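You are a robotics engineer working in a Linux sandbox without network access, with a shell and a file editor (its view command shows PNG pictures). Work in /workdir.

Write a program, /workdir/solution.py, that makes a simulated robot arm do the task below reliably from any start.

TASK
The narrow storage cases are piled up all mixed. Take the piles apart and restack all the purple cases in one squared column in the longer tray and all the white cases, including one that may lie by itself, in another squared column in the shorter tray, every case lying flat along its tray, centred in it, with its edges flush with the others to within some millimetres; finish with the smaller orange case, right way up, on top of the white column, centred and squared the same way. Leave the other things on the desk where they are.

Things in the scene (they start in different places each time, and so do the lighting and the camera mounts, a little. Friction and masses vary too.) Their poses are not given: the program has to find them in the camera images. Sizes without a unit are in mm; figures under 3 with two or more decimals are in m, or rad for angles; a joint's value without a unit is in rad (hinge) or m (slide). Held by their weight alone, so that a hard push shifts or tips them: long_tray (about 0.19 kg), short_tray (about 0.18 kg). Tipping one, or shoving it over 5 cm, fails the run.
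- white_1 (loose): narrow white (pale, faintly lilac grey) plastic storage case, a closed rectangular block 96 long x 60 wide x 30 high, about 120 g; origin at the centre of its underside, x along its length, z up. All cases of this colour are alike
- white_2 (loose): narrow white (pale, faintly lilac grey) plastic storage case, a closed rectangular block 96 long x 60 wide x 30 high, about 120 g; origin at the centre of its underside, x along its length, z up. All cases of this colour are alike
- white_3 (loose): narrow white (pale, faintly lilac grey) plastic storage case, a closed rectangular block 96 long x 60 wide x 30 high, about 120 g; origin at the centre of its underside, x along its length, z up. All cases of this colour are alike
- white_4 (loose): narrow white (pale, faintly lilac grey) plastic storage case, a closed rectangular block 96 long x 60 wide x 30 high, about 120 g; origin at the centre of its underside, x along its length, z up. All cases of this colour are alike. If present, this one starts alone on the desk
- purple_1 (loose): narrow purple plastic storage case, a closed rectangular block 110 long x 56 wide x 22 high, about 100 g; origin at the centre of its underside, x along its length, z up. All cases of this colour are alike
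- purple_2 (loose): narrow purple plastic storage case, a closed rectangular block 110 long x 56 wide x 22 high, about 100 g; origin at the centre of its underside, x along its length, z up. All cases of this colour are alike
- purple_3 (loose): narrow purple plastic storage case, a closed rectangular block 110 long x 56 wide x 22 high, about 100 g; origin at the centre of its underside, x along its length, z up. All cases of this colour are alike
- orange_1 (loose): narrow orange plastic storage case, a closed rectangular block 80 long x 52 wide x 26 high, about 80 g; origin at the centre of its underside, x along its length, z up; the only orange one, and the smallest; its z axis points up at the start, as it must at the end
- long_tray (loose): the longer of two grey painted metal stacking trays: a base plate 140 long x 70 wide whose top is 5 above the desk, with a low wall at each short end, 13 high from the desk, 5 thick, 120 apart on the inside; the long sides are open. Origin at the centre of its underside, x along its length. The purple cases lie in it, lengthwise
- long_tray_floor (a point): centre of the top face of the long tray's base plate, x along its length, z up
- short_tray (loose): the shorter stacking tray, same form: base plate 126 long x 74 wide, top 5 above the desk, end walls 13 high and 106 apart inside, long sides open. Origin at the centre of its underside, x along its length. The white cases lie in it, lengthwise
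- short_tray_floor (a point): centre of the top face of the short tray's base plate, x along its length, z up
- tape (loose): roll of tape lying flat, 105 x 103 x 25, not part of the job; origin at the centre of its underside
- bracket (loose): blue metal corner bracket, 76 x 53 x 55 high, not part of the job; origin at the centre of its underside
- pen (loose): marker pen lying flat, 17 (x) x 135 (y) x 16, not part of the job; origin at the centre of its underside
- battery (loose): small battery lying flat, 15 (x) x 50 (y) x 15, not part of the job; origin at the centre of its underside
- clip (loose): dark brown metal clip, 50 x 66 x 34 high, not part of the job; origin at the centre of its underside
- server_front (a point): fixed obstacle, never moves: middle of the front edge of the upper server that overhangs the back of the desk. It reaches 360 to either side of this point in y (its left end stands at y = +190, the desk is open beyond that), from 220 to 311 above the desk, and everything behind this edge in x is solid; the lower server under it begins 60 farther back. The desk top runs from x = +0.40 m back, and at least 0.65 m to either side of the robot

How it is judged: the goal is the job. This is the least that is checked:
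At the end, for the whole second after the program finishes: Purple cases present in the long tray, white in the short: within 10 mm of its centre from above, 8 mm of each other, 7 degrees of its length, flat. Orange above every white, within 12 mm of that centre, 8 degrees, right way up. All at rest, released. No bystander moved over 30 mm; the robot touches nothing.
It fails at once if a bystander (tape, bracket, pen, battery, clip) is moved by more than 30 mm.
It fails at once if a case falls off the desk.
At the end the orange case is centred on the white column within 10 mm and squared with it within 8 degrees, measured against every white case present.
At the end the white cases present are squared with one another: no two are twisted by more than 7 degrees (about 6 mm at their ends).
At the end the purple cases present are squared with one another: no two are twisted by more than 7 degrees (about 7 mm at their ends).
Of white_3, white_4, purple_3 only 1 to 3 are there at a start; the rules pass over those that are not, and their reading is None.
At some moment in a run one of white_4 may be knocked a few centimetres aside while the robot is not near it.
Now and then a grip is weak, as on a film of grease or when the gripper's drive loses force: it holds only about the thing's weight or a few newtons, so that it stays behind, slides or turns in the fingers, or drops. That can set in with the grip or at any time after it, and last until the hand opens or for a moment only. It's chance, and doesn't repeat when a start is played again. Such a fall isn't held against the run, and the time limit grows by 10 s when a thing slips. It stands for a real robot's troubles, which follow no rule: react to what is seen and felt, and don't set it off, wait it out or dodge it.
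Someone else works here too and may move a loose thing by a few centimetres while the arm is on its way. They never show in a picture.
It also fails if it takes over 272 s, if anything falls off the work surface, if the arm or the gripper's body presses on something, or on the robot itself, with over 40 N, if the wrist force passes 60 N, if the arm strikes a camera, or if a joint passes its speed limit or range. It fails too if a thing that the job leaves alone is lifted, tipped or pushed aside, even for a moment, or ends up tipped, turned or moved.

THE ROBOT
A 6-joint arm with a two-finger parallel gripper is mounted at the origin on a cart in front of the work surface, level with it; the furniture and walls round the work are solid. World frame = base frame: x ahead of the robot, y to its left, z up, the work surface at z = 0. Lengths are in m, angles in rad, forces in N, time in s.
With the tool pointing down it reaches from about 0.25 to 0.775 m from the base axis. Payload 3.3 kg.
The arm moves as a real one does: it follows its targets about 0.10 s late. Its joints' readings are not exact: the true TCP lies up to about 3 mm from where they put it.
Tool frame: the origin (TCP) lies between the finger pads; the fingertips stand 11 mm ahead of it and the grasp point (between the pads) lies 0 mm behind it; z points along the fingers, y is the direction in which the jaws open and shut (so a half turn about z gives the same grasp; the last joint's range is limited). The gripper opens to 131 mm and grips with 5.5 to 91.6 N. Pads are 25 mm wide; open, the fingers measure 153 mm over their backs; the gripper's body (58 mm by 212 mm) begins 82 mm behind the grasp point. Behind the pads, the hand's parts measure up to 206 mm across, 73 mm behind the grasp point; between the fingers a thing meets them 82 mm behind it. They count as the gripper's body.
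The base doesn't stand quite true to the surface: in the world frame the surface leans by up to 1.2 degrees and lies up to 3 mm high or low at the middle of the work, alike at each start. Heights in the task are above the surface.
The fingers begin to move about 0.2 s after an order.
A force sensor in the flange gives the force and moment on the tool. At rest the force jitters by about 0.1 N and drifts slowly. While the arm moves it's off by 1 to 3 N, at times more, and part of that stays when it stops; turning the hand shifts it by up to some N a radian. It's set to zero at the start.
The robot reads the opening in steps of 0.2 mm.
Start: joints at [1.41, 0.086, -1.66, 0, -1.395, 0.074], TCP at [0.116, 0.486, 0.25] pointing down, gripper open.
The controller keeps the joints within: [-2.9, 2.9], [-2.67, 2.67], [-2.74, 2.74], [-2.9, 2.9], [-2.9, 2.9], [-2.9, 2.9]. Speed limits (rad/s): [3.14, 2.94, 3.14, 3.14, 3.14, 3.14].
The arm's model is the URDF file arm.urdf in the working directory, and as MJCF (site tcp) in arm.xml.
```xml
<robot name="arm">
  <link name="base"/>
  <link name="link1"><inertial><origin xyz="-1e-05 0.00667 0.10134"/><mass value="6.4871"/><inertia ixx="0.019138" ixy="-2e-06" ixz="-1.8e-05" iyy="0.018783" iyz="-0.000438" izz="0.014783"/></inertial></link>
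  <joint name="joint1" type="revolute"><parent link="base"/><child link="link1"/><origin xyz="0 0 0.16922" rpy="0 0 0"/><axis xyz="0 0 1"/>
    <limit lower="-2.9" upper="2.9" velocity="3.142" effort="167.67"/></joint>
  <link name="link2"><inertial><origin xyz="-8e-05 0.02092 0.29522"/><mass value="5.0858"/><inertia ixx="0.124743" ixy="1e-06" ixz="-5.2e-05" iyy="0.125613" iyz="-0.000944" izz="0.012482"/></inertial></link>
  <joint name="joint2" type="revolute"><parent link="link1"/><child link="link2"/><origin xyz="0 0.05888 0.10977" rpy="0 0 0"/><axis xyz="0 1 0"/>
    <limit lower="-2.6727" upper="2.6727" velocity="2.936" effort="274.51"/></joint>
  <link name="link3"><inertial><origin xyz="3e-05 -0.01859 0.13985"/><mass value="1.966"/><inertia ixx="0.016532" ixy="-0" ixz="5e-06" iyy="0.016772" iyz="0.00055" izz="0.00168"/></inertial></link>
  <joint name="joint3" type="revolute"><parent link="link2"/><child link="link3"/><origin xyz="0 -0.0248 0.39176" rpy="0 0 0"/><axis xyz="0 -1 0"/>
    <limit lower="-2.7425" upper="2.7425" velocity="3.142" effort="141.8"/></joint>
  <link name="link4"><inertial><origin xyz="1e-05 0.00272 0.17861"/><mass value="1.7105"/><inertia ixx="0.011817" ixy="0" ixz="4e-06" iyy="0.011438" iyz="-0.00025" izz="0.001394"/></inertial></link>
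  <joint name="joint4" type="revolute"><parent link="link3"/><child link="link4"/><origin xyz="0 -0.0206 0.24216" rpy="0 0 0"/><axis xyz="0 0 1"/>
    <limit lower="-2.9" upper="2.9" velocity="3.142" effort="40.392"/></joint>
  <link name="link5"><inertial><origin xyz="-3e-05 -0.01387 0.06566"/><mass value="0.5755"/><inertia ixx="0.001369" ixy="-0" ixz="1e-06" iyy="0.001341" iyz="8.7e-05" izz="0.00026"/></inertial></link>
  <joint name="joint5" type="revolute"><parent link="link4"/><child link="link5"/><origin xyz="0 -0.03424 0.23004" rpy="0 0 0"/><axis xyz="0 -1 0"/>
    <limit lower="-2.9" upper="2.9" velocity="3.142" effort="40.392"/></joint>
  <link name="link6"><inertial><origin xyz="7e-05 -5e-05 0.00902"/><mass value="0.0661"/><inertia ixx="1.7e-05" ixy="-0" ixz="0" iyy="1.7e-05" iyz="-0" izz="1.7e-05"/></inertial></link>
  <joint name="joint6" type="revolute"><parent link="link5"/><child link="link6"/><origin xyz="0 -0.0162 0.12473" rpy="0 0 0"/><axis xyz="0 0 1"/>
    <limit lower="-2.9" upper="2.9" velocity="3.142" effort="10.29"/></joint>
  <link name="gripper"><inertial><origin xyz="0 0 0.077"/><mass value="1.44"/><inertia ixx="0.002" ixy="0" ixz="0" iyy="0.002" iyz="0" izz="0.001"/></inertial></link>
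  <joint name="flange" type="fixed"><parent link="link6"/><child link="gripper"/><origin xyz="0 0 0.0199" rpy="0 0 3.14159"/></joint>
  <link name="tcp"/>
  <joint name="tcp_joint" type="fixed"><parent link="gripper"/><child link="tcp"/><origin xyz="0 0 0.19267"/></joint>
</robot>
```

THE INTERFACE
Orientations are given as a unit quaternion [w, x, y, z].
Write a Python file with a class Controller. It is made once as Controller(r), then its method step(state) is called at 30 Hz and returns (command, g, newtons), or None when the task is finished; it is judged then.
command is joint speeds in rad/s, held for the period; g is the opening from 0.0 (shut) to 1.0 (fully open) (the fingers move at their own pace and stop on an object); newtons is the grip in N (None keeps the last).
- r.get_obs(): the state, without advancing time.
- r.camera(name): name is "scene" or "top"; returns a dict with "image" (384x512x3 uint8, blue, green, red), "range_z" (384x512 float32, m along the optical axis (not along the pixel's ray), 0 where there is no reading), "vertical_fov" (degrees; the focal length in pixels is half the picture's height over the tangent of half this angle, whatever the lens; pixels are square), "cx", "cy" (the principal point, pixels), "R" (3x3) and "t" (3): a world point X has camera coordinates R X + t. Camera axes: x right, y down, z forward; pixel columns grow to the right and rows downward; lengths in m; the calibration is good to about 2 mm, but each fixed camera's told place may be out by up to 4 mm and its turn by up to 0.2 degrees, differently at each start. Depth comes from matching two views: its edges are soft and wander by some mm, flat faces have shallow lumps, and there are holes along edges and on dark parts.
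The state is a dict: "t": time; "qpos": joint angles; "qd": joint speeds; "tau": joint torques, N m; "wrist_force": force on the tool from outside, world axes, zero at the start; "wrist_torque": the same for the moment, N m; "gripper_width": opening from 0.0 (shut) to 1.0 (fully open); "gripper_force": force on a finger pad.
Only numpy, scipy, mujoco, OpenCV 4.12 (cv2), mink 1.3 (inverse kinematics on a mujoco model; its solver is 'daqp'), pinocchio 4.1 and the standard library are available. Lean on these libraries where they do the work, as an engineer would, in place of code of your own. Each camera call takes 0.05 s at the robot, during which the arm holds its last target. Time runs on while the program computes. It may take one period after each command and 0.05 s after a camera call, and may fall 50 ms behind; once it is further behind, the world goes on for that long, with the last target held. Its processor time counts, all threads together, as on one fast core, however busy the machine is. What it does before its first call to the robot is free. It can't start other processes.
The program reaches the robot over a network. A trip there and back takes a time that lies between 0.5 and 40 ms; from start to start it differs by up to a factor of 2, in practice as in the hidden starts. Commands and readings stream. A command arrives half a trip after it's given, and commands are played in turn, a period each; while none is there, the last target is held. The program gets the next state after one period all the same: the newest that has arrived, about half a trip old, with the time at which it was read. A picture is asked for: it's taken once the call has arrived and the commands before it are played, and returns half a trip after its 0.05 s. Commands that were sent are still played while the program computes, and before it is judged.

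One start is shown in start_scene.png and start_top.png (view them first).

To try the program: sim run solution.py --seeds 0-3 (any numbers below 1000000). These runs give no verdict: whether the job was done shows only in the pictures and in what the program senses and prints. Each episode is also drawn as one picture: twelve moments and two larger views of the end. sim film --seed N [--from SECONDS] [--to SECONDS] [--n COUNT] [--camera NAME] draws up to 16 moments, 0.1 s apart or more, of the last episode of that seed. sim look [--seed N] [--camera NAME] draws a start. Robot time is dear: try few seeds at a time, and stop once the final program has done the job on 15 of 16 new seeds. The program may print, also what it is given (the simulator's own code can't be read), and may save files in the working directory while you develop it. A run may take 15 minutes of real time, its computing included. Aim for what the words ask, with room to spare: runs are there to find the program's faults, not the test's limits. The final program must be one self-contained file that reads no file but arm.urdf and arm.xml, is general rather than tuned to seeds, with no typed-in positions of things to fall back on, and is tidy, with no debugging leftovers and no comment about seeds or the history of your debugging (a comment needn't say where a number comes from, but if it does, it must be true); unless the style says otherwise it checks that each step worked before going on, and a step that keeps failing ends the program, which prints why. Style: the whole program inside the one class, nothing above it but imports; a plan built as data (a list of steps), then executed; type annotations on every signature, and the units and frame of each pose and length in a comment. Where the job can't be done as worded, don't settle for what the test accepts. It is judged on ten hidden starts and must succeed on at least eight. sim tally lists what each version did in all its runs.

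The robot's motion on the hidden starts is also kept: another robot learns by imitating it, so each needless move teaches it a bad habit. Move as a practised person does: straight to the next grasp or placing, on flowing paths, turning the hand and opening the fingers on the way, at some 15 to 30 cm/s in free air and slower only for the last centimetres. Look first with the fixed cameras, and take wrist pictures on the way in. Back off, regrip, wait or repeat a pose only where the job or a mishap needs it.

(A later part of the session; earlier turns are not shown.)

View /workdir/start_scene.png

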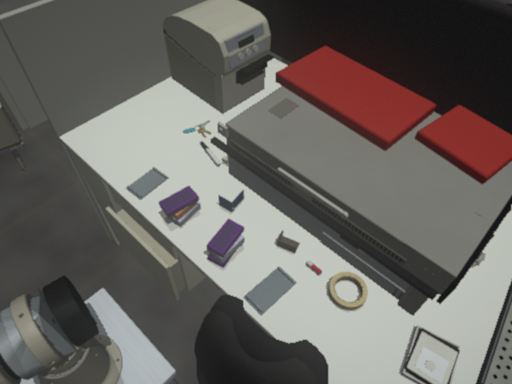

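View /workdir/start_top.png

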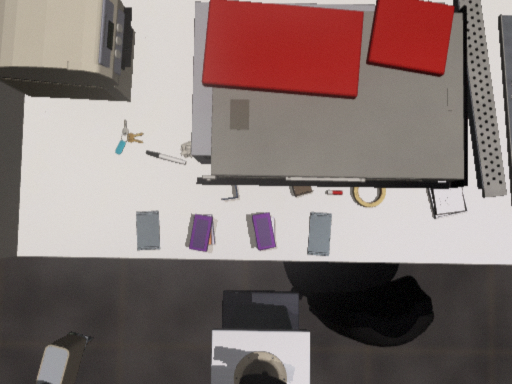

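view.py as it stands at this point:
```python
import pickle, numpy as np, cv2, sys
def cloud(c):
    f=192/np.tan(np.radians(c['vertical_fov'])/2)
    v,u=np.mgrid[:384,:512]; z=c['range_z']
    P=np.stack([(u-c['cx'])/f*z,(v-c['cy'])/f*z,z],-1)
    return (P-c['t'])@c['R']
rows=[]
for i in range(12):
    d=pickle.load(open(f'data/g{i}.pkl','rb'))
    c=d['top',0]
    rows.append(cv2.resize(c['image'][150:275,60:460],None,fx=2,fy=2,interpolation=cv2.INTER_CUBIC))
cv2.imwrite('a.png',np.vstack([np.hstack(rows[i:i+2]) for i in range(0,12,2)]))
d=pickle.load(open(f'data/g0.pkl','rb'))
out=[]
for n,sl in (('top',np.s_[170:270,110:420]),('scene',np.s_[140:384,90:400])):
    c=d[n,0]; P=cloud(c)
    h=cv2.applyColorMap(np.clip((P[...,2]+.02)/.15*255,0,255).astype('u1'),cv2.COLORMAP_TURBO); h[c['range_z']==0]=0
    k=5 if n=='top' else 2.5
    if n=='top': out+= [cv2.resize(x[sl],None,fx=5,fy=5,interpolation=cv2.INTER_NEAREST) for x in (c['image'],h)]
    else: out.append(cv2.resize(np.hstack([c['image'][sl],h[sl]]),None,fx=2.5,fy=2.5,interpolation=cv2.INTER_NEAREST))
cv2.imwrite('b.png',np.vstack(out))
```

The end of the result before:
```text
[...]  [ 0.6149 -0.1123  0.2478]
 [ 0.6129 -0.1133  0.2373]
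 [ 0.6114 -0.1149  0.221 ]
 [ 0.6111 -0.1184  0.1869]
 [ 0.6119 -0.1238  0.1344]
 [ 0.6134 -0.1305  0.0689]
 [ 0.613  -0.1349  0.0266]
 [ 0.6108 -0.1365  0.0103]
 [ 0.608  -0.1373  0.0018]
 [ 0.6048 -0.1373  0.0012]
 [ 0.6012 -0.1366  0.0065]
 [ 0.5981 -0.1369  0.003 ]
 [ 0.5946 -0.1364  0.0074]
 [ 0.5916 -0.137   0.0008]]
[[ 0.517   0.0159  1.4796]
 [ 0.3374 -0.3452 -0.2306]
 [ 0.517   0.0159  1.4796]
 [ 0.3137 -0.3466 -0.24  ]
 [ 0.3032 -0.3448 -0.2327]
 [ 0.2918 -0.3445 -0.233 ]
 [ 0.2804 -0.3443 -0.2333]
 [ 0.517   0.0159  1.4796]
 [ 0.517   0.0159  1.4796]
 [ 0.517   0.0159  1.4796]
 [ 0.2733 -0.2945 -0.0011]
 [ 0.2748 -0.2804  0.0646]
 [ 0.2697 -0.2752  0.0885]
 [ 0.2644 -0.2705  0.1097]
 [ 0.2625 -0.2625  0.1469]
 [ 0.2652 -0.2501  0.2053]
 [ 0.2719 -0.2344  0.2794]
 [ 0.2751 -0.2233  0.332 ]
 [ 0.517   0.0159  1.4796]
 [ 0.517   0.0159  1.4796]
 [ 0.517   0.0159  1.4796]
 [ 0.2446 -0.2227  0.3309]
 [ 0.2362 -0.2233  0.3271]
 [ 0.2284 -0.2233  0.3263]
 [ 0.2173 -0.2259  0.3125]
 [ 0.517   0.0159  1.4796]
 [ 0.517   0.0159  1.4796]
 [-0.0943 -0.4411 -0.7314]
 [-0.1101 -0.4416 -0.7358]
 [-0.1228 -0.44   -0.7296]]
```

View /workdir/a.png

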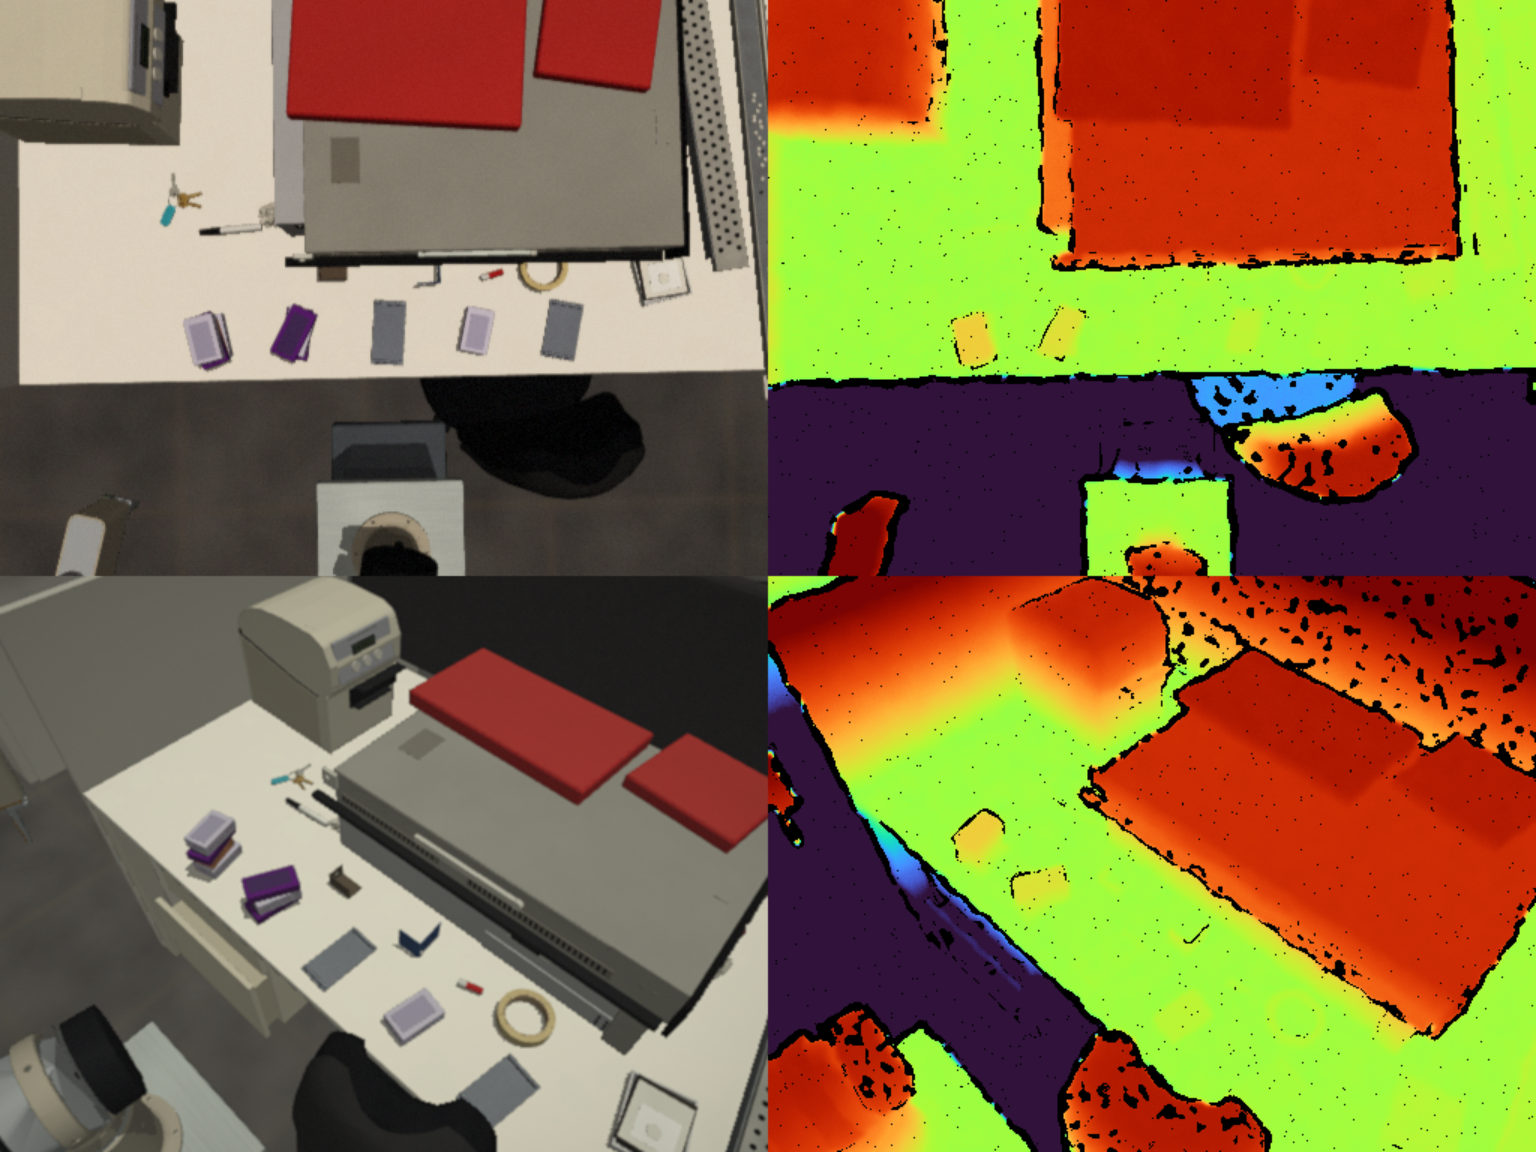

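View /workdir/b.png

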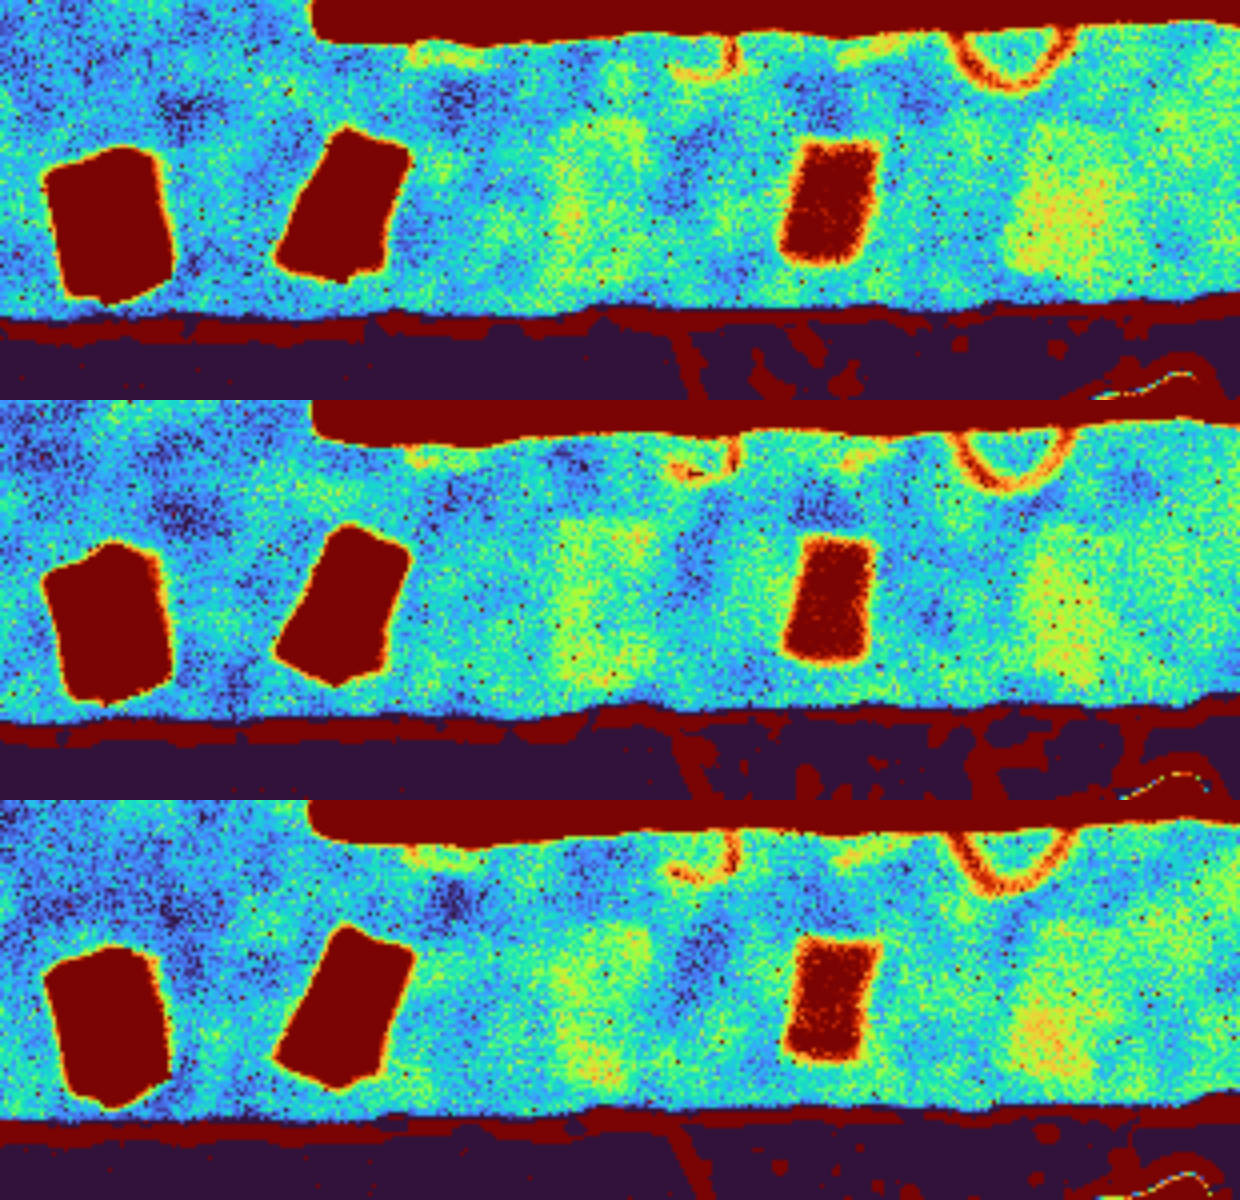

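```bash
cd /workdir; cat > v3.py <<'E'
import pickle, numpy as np, cv2, sys
def ortho(c,z,res=.001,x=(.38,.62),y=(-.46,.46)):
    X,Y=np.meshgrid(np.arange(x[1],x[0],-res),np.arange(y[1],y[0],-res),indexing='ij')
    P=np.stack([X,Y,z-.007*Y],-1)@c['R'].T+c['t']; f=192/np.tan(np.radians(c['vertical_fov'])/2)
    return cv2.remap(c['image'],(f*P[...,0]/P[...,2]+c['cx']).astype('f4'),(f*P[...,1]/P[...,2]+c['cy']).astype('f4'),cv2.INTER_CUBIC)
if __name__=='__main__':
  D=[pickle.load(open(f'data/g{i}.pkl','rb')) for i in range(12)]
  cv2.imwrite('a.png',np.vstack([np.hstack([ortho(D[i][n,0],.005) for n in('top','scene')]) for i in (1,3,4,5,8,10)]))
  d=D[8];d2=D[10]
  cv2.imwrite('b.png',np.vstack([cv2.resize(x,None,fx=8,fy=8,interpolation=cv2.INTER_NEAREST) for x in (d['top',0]['image'][205:265,150:345],d2['top',0]['image'][205:265,150:345],d['scene',0]['image'][190:280,130:325])]))
E
python v3.py
```

View /workdir/a.png

View /workdir/b.png

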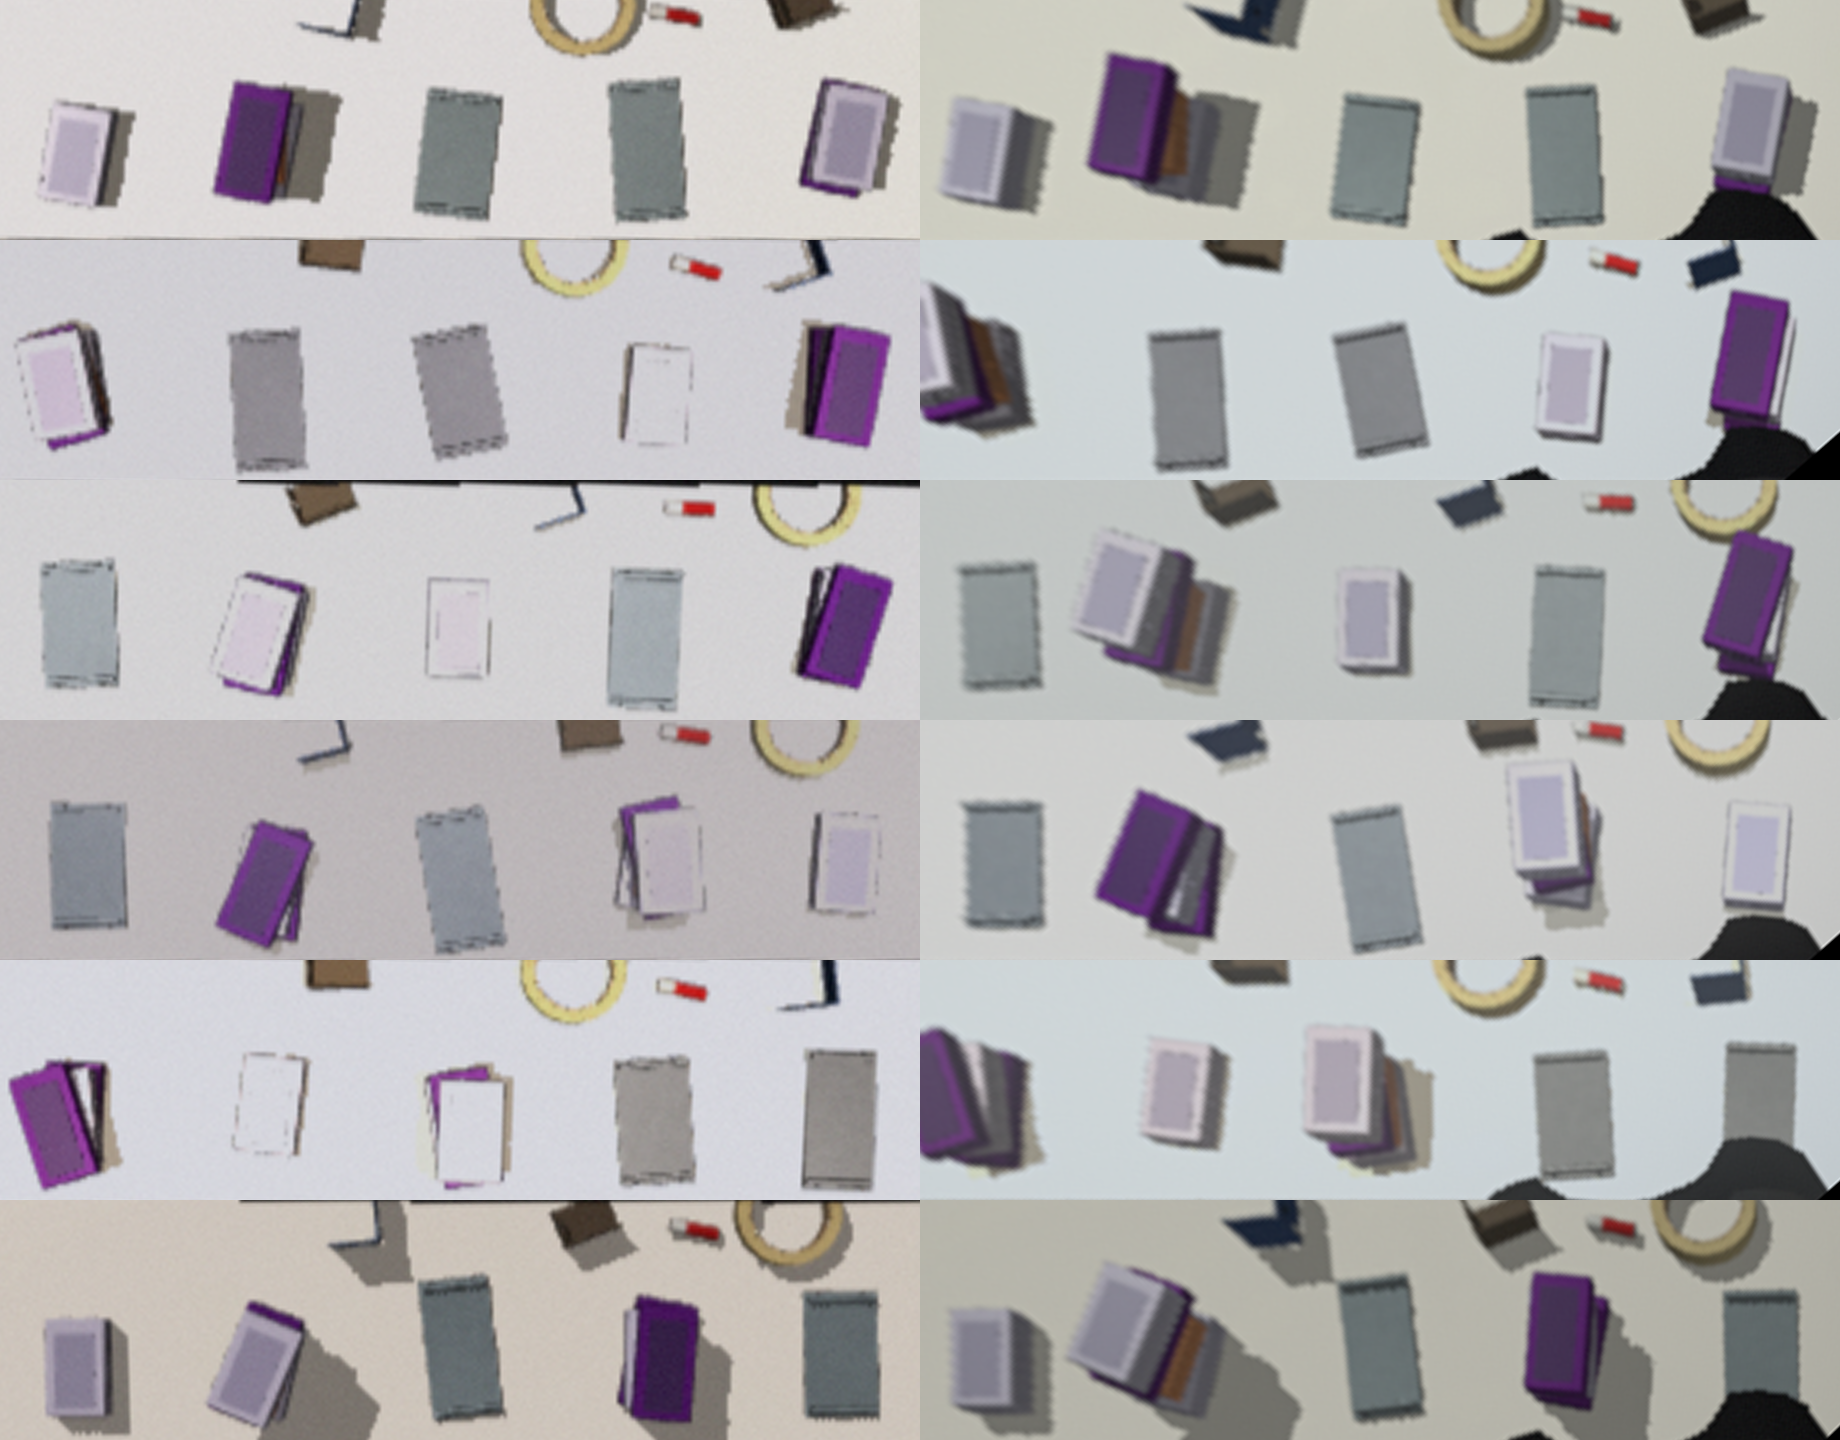

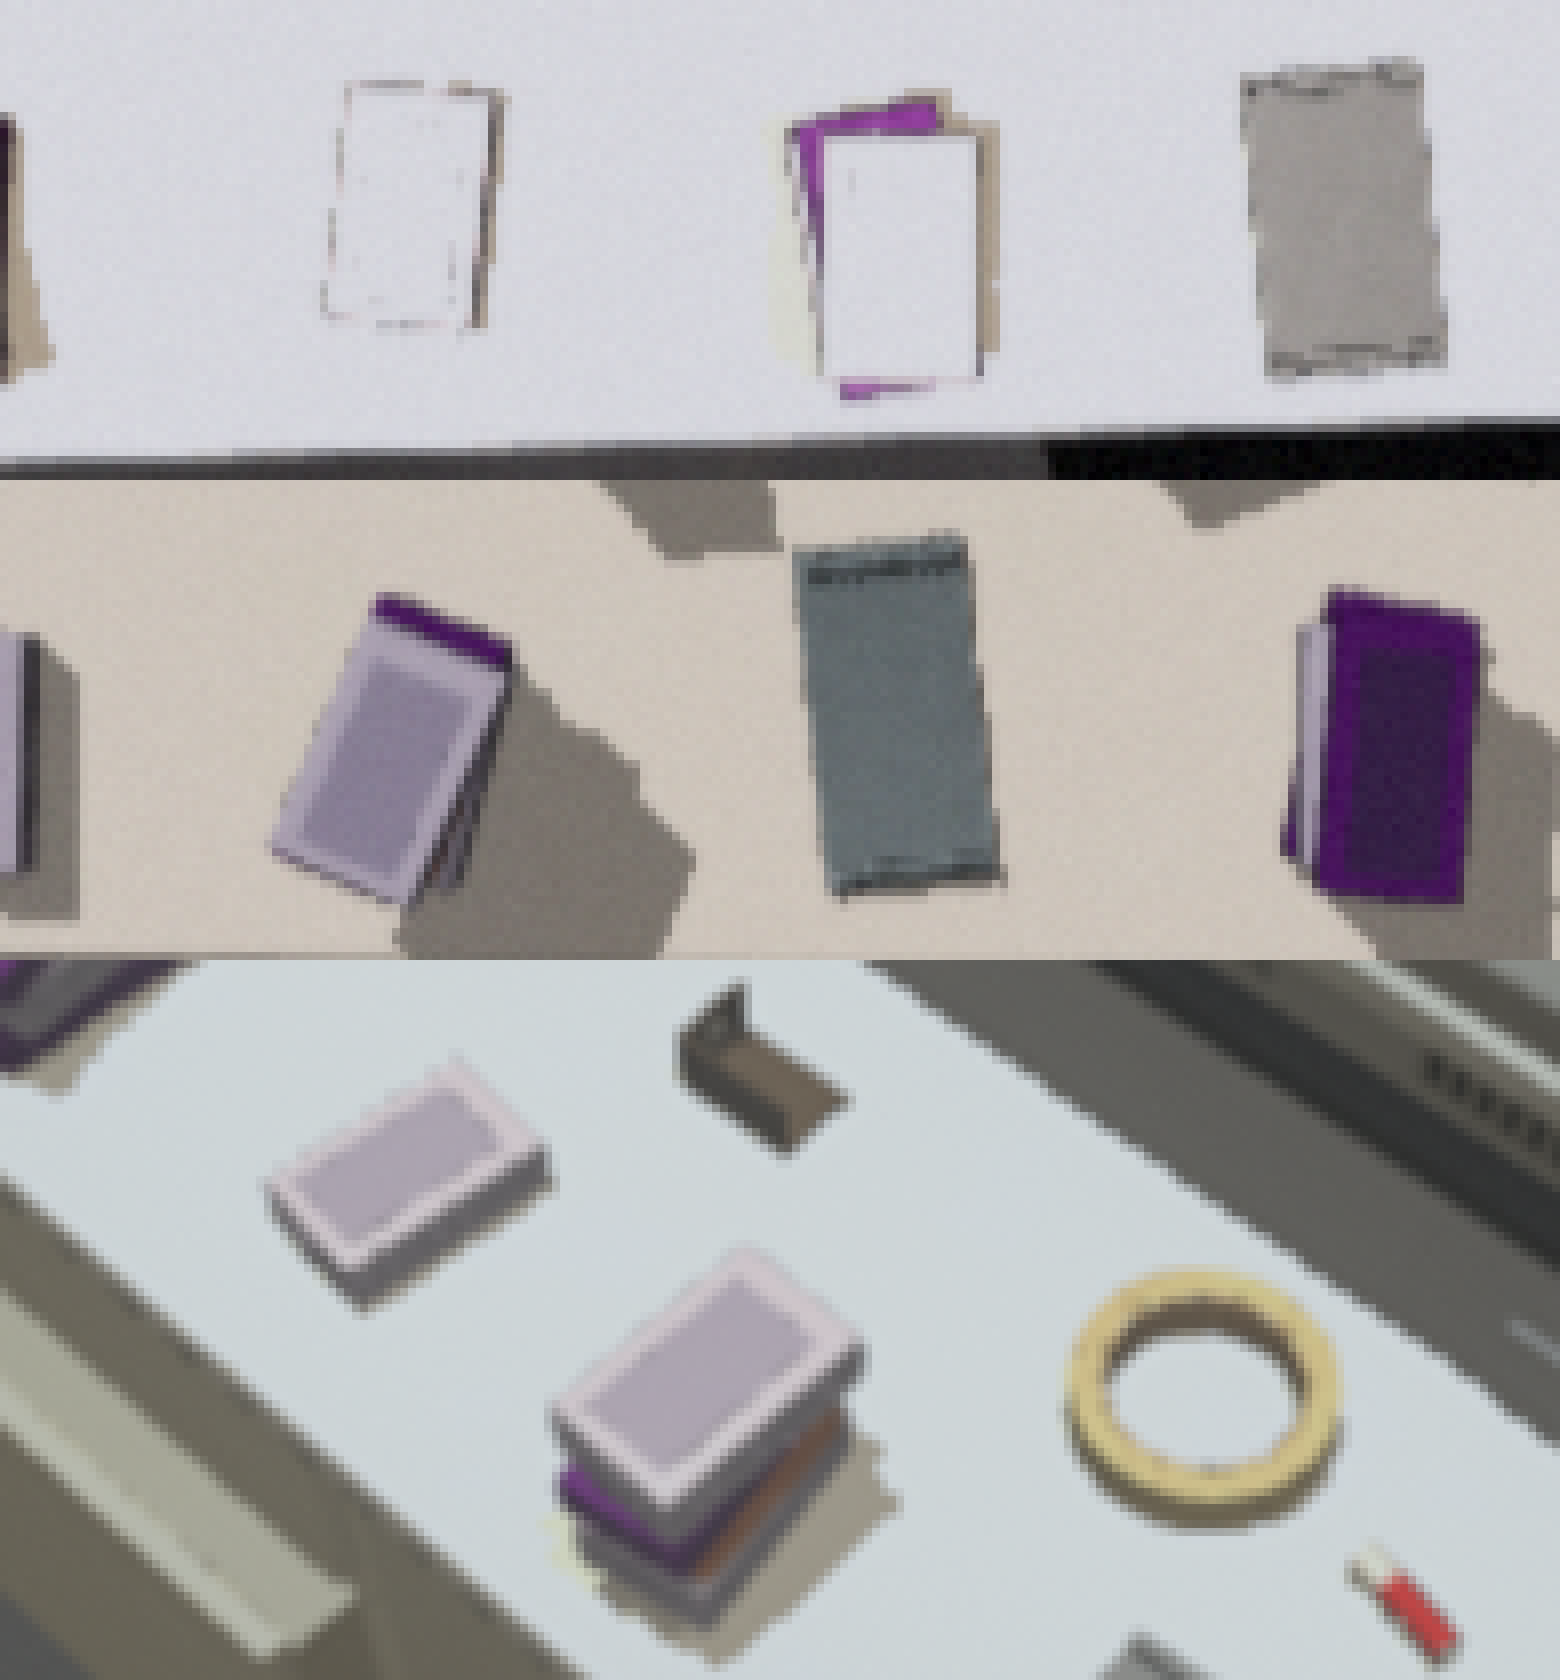

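```bash
cd /workdir; cat > p1.py <<'E'
import pickle, numpy as np, cv2, sys, time
from view import cloud
from scipy import ndimage as ndi
np.set_printoptions(precision=1,suppress=True,linewidth=200)
SZ={'w':(.096,.06,.03),'p':(.11,.056,.022),'L':(.14,.07,.005),'S':(.126,.074,.005)}
def prep(c):
    P=cloud(c); ok=c['range_z']>0; Q=P[ok]
    Q=Q[(Q[:,0]>.42)&(Q[:,0]<.6)&(abs(Q[:,1])<.55)&(abs(Q[:,2])<.02)]
    for th in(.01,.005,.004,.004):
        A=np.c_[Q[:,:2],np.ones(len(Q))]; k=np.linalg.lstsq(A,Q[:,2],rcond=None)[0]; r=Q[:,2]-A@k; Q=Q[abs(r)<th]
    c['pl']=k;c['P']=P;c['h']=np.where(ok,P[...,2]-P[...,:2]@k[:2]-k[2],np.nan)
    f=192/np.tan(np.radians(c['vertical_fov'])/2); c['K']=np.array([[f,0,c['cx']],[0,f,c['cy']],[0,0,1]]); c['C']=-c['t']@c['R']
    c['f']=c['image'].astype('f4')
def patch(c,img,p,h,res,n):
    k=c['pl']; cs,sn=np.cos(p[2]),np.sin(p[2])
    A=np.array([[cs*res,-sn*res,0],[sn*res,cs*res,0],[0,0,1]]); A[:2,2]=p[:2]-A[:2,:2]@((np.array(n)-1)/2)
    W=np.vstack([A[:2],k@A+[0,0,h]]); H=c['K']@(c['R']@W+np.outer(c['t'],[0,0,1]))
    return cv2.warpPerspective(img,H,n,flags=cv2.INTER_LINEAR|cv2.WARP_INVERSE_MAP)
def fit(c,p,h,kind,rng=12,dy=np.radians(np.arange(-12,12.1,1.5)),ins=0):
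    L,W,_=SZ[kind]; a,b=round(L*500),round(W*500); n=(2*(a+rng)+5,2*(b+rng)+5); S=[]
    for d in dy:
        I=patch(c,c['f'],p+[0,0,d],h,.001,n)
        s=0
        for ax,(o,l) in enumerate(((a,b),(b,a))):
            g=cv2.Sobel(I,-1,1-ax,ax,ksize=3)/8; g=np.sqrt((g*g).sum(2)); g=g/(g+12)
            if ax: g=g.T
            g=cv2.blur(g,(1,2*l-7))*np.sqrt(l); cy,cx=g.shape[0]//2,g.shape[1]//2
            e=sum(g[cy-rng:cy+rng+1,cx+t*o-rng:cx+t*o+rng+1] for t in(-1,1))
            s=s+(e.T if ax else e)
        S.append(s)
    S=np.array(S); i=np.unravel_index(S.argmax(),S.shape)
    v=np.array([i[2]-rng,i[1]-rng])*.001; y=p[2]+dy[i[0]]
    return np.array([p[0]+np.cos(y)*v[0]-np.sin(y)*v[1],p[1]+np.sin(y)*v[0]+np.cos(y)*v[1],y]),S.max()
acc={}
for i in range(12):
    d=pickle.load(open(f'data/g{i}.pkl','rb')); T,Sc=d['top',0],d['scene',0]; prep(T);prep(Sc)
    P=T['P']; roi=(P[...,0]>.405)&(P[...,0]<.57)&(abs(P[...,1])<.45)
    m=roi&(T['h']>.016); lab,n=ndi.label(ndi.binary_opening(ndi.binary_closing(m),iterations=2))
    print(i)
    for j in range(1,n+1):
        k=(lab==j)&m
        if k.sum()<400: continue
        h=np.percentile(T['h'][k],70); k&=T['h']>h-.008; h=np.median(T['h'][k]); Q=P[k][:,:2]
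        w,V=np.linalg.eigh(np.cov(Q.T)); p=np.r_[Q.mean(0),np.arctan(V[1,1]/V[0,1])]
        col=np.median(T['image'][k],0); kind='p' if col[1]<.75*col[0] else 'w'
        hs=np.nanmedian(patch(Sc,Sc['h'].astype('f4'),p,h,.002,(30,15)))
        a,sa=fit(T,p,h,kind); b,sb=fit(Sc,p,hs,kind)
        print('  ',kind,col,np.array([h,hs])*1e3,a*[1e3,1e3,57.3],'rough',(p-a)*[1e3,1e3,57.3],'scene',(b-a)*[1e3,1e3,57.3],np.array([sa,sb]))
        I=patch(Sc,Sc['f'],b,hs,.0005,(281,181)); acc.setdefault(kind,[]).append(I)
cv2.imwrite('a.png',cv2.resize(np.hstack([np.mean(v,0) for v in acc.values()]),None,fx=2,fy=2))
for k,v in acc.items():
    M=np.mean(v,0); print(k)
    for pr in (M[70:110].mean(0),M[:,100:180].mean(1)):
        g=np.gradient(pr.sum(1)); x=(np.arange(len(g))-len(g)//2)*.5
        print([(x[j],round(float(g[j]),1)) for j in range(1,len(g)-1) if abs(g[j])>2 and abs(g[j])>=max(abs(g[j-1]),abs(g[j+1]))])
    print(M[90,140],M[90-52,140])
E
python p1.py
```

View /workdir/a.png

```text
0
   p [76. 36. 63.] [73.4 72.7] [477.4 198.4 -27.4] rough [ 0.9  1.8 -4.5] scene [ 4.4 -2.3  0. ] [17.5 16. ]
   w [160. 147. 158.] [29.4 29.9] [ 475.5 -189.7  -12.3] rough [ -4.    5.  -10.5] scene [ 3.5 -2.8  0. ] [14.5 14. ]
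   w [150. 136. 147.] [104.8 108.4] [471.1 381.7  14.2] rough [-2.7 -5.8 -6. ] scene [ 2.4 -5.6  0. ] [15.5 11.8]
1
   w [157. 138. 147.] [51.1 53.8] [ 482.7 -377.    -9.8] rough [ 0.5  3.  -7.5] scene [-5.6  3.   0. ] [16.1 14.6]
   p [94. 50. 78.] [77.1 80.5] [479.1 199.5 -10.5] rough [-0.4 -2.   3. ] scene [-10.9  -4.1   0. ] [17.6 16.2]
   w [190. 172. 183.] [29.2 27.7] [464.6 381.4  -9.2] rough [ 0.3 -4.1 -1.5] scene [-3.4 -2.5  0. ] [13.6 11.5]
2
   p [101.  54.  83.] [72.3 73.6] [ 469.5 -386.9  -19.5] rough [-2.8  4.2 -3. ] scene [0.7 2.  1.5] [17.9 16.4]
   p [129.  82. 111.] [75.  78.5] [468.8  -1.5 -20.3] rough [ 4.1 -0.4 -1.5] scene [-0.5  4.4  0. ] [18.3 15.9]
3
   p [121.   67.5 105. ] [72.3 72.4] [ 475.2 -374.3  -10.8] rough [-0.2  4.1  1.5] scene [ 2.9 -0.6  0. ] [18.1 18.8]
   w [206. 187. 201.] [107.2 106.1] [474.6 378.4  11.5] rough [-0.4 -3.1  1.5] scene [ 3.   0.5 -1.5] [15.2 10.1]
   w [211. 206. 207.] [28.  29.4] [ 467.7 -196.7   -5.8] rough [-3.5  5.4  6. ] scene [0.3 2.1 1.5] [12.8 13.2]
4
   p [110.  53.  87.] [73.6 73.1] [ 474.3 -369.4  -17.1] rough [-1.   3.5 -1.5] scene [ 3.6 -5.3  0. ] [17.6 16.2]
   w [210. 200. 208.] [106.1 108. ] [470.6 194.  -17.3] rough [ 0.7 -4.4  6. ] scene [ 0.1 -3.2  0. ] [15.5 10.2]
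   w [211. 204. 210.] [29.4 29.6] [475.2   4.   -1.3] rough [-3.  -0.9  6. ] scene [-12.7 -13.2   3. ] [13.1 11.8]
5
   w [184. 175. 183.] [105. 109.] [ 480.5 -194.     1.7] rough [3.9 2.1 3. ] scene [2.7 5.  3. ] [13.5 12.3]
   p [116.  67.  96.] [72.1 72.2] [459.6 186.1 -21.5] rough [ 3.4 -2.4  0. ] scene [ 1.   7.3 -1.5] [15.4 16.2]
   w [184. 167. 175.] [26.9 30.6] [ 479.5 -380.4   -4.1] rough [-3.   0.2 -4.5] scene [-15.    1.1   0. ] [11.5 12.9]
6
   p [91. 44. 72.] [75.7 78.4] [482.7 382.2  -0.9] rough [-0.  -2.   1.5] scene [-9.1 -3.6 -1.5] [17.8 14.4]
   p [89. 42. 70.] [72.6 73.8] [ 464.3 -375.6  -24.2] rough [2.6 3.2 1.5] scene [-5.   1.3 -1.5] [17.2 15.1]
7
   p [99.  49.  79.5] [76.5 78. ] [490.1 388.5   8.6] rough [-4.2 -5.7  3. ] scene [-8.9 -1.4  0. ] [17.4 15. ]
   w [202. 183. 192.] [49.8 50.4] [475.8 193.8  23.4] rough [ 2.5 -3.3 -6. ] scene [-6.3  1.5  1.5] [15.5 12. ]
   w [204. 188. 197.] [27.1 28.8] [464.6   2.9 -12.5] rough [-4.1 -0.1 -7.5] scene [-8.   0.8  0. ] [13.  12.4]
8
   w [220. 213. 213.] [29.3 28.1] [478.8 189.7  -6.2] rough [ -4.3  -2.5 -10.5] scene [ 3.2  0.5 -1.5] [12.7 10.9]
   w [221. 214. 213.] [105.1 107.6] [450.8  -8.4  -1.2] rough [2.  1.  7.5] scene [6.  1.9 0. ] [16.7 12.1]
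   p [123.  73. 113.] [73.9 72.5] [454.8 391.2  18.5] rough [ 2.5 -4.4 -3. ] scene [ 5.4 -0.3  0. ] [17.8 13.8]
9
   p [115.  70. 101.] [73.1 73.5] [ 456.2 -377.3   10.5] rough [ 1.4  3.3 -1.5] scene [-2.1  0.6  0. ] [17.2 14. ]
   w [201. 184. 196.] [107.  107.1] [ 459.5 -179.6   -8.3] rough [-0.7  2.1 -3. ] scene [ 2.  -0.2  1.5] [15.1 13.2]
   w [185. 168. 180.] [27.9 30.2] [471.5 189.3  -4.7] rough [ 0.8 -2.1 -6. ] scene [-3.3 -3.8  1.5] [14.1 11.2]
10
   p [70. 29. 54.] [73.3 72.9] [ 460.7 -194.4   -5.5] rough [-0.6  4.1  1.5] scene [0. 0. 0.] [15.4 14.8]
   w [150. 128. 137.] [107.6 108.5] [453.3 194.8 -23.1] rough [ 2.5 -4.3 -1.5] scene [ 0.4 -1.4  1.5] [15.4 11.5]
   w [147. 126. 134.] [28.9 30.4] [454.1 380.2   0.8] rough [ 4.1 -5.9 -3. ] scene [ 0. -1.  0.] [13.7 10.5]
11
   w [206. 183. 191.] [107.2 107.6] [ 472.2 -384.4   -5.1] rough [6.5 5.4 0. ] scene [ 3.9 -1.4  0. ] [14.1 15. ]
   p [127.  74. 106.] [72.9 71.4] [ 470.6 -184.4   -6.9] rough [2.5 3.7 0. ] scene [-0.7 -6.   0. ] [17.1 16. ]
   w [205. 183. 191.] [27.5 30. ] [464.4 190.8   5.1] rough [-3.8 -2.4 -3. ] scene [-3.3 -8.3  0. ] [13.3 11.6]
p
[(np.float64(-67.0), -4.2), (np.float64(-58.5), -9.4), (np.float64(-51.5), 3.8), (np.float64(-46.5), -2.2), (np.float64(42.5), 2.1), (np.float64(54.5), 26.7)]
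[(np.float64(-39.0), -10.6), (np.float64(-29.5), -5.8), (np.float64(-25.0), 6.6), (np.float64(-17.5), -2.7), (np.float64(28.5), 22.8)]
[91.3 56.6 74.9] [90.6 39.8 74.9]
w
[(np.float64(-56.5), -8.8), (np.float64(-48.5), 20.6), (np.float64(-41.0), -6.9), (np.float64(34.0), 5.9), (np.float64(48.5), 4.7)]
[(np.float64(-39.0), -4.0), (np.float64(-30.5), 17.3), (np.float64(-20.5), -5.0), (np.float64(20.5), 5.6), (np.float64(30.0), 4.5)]
[165.5 150.5 153.8] [175.2 168.  170.1]
[ WARN:0@1.679] global loadsave.cpp:1063 imwrite_ Unsupported depth image for selected encoder is fallbacked to CV_8U.
```

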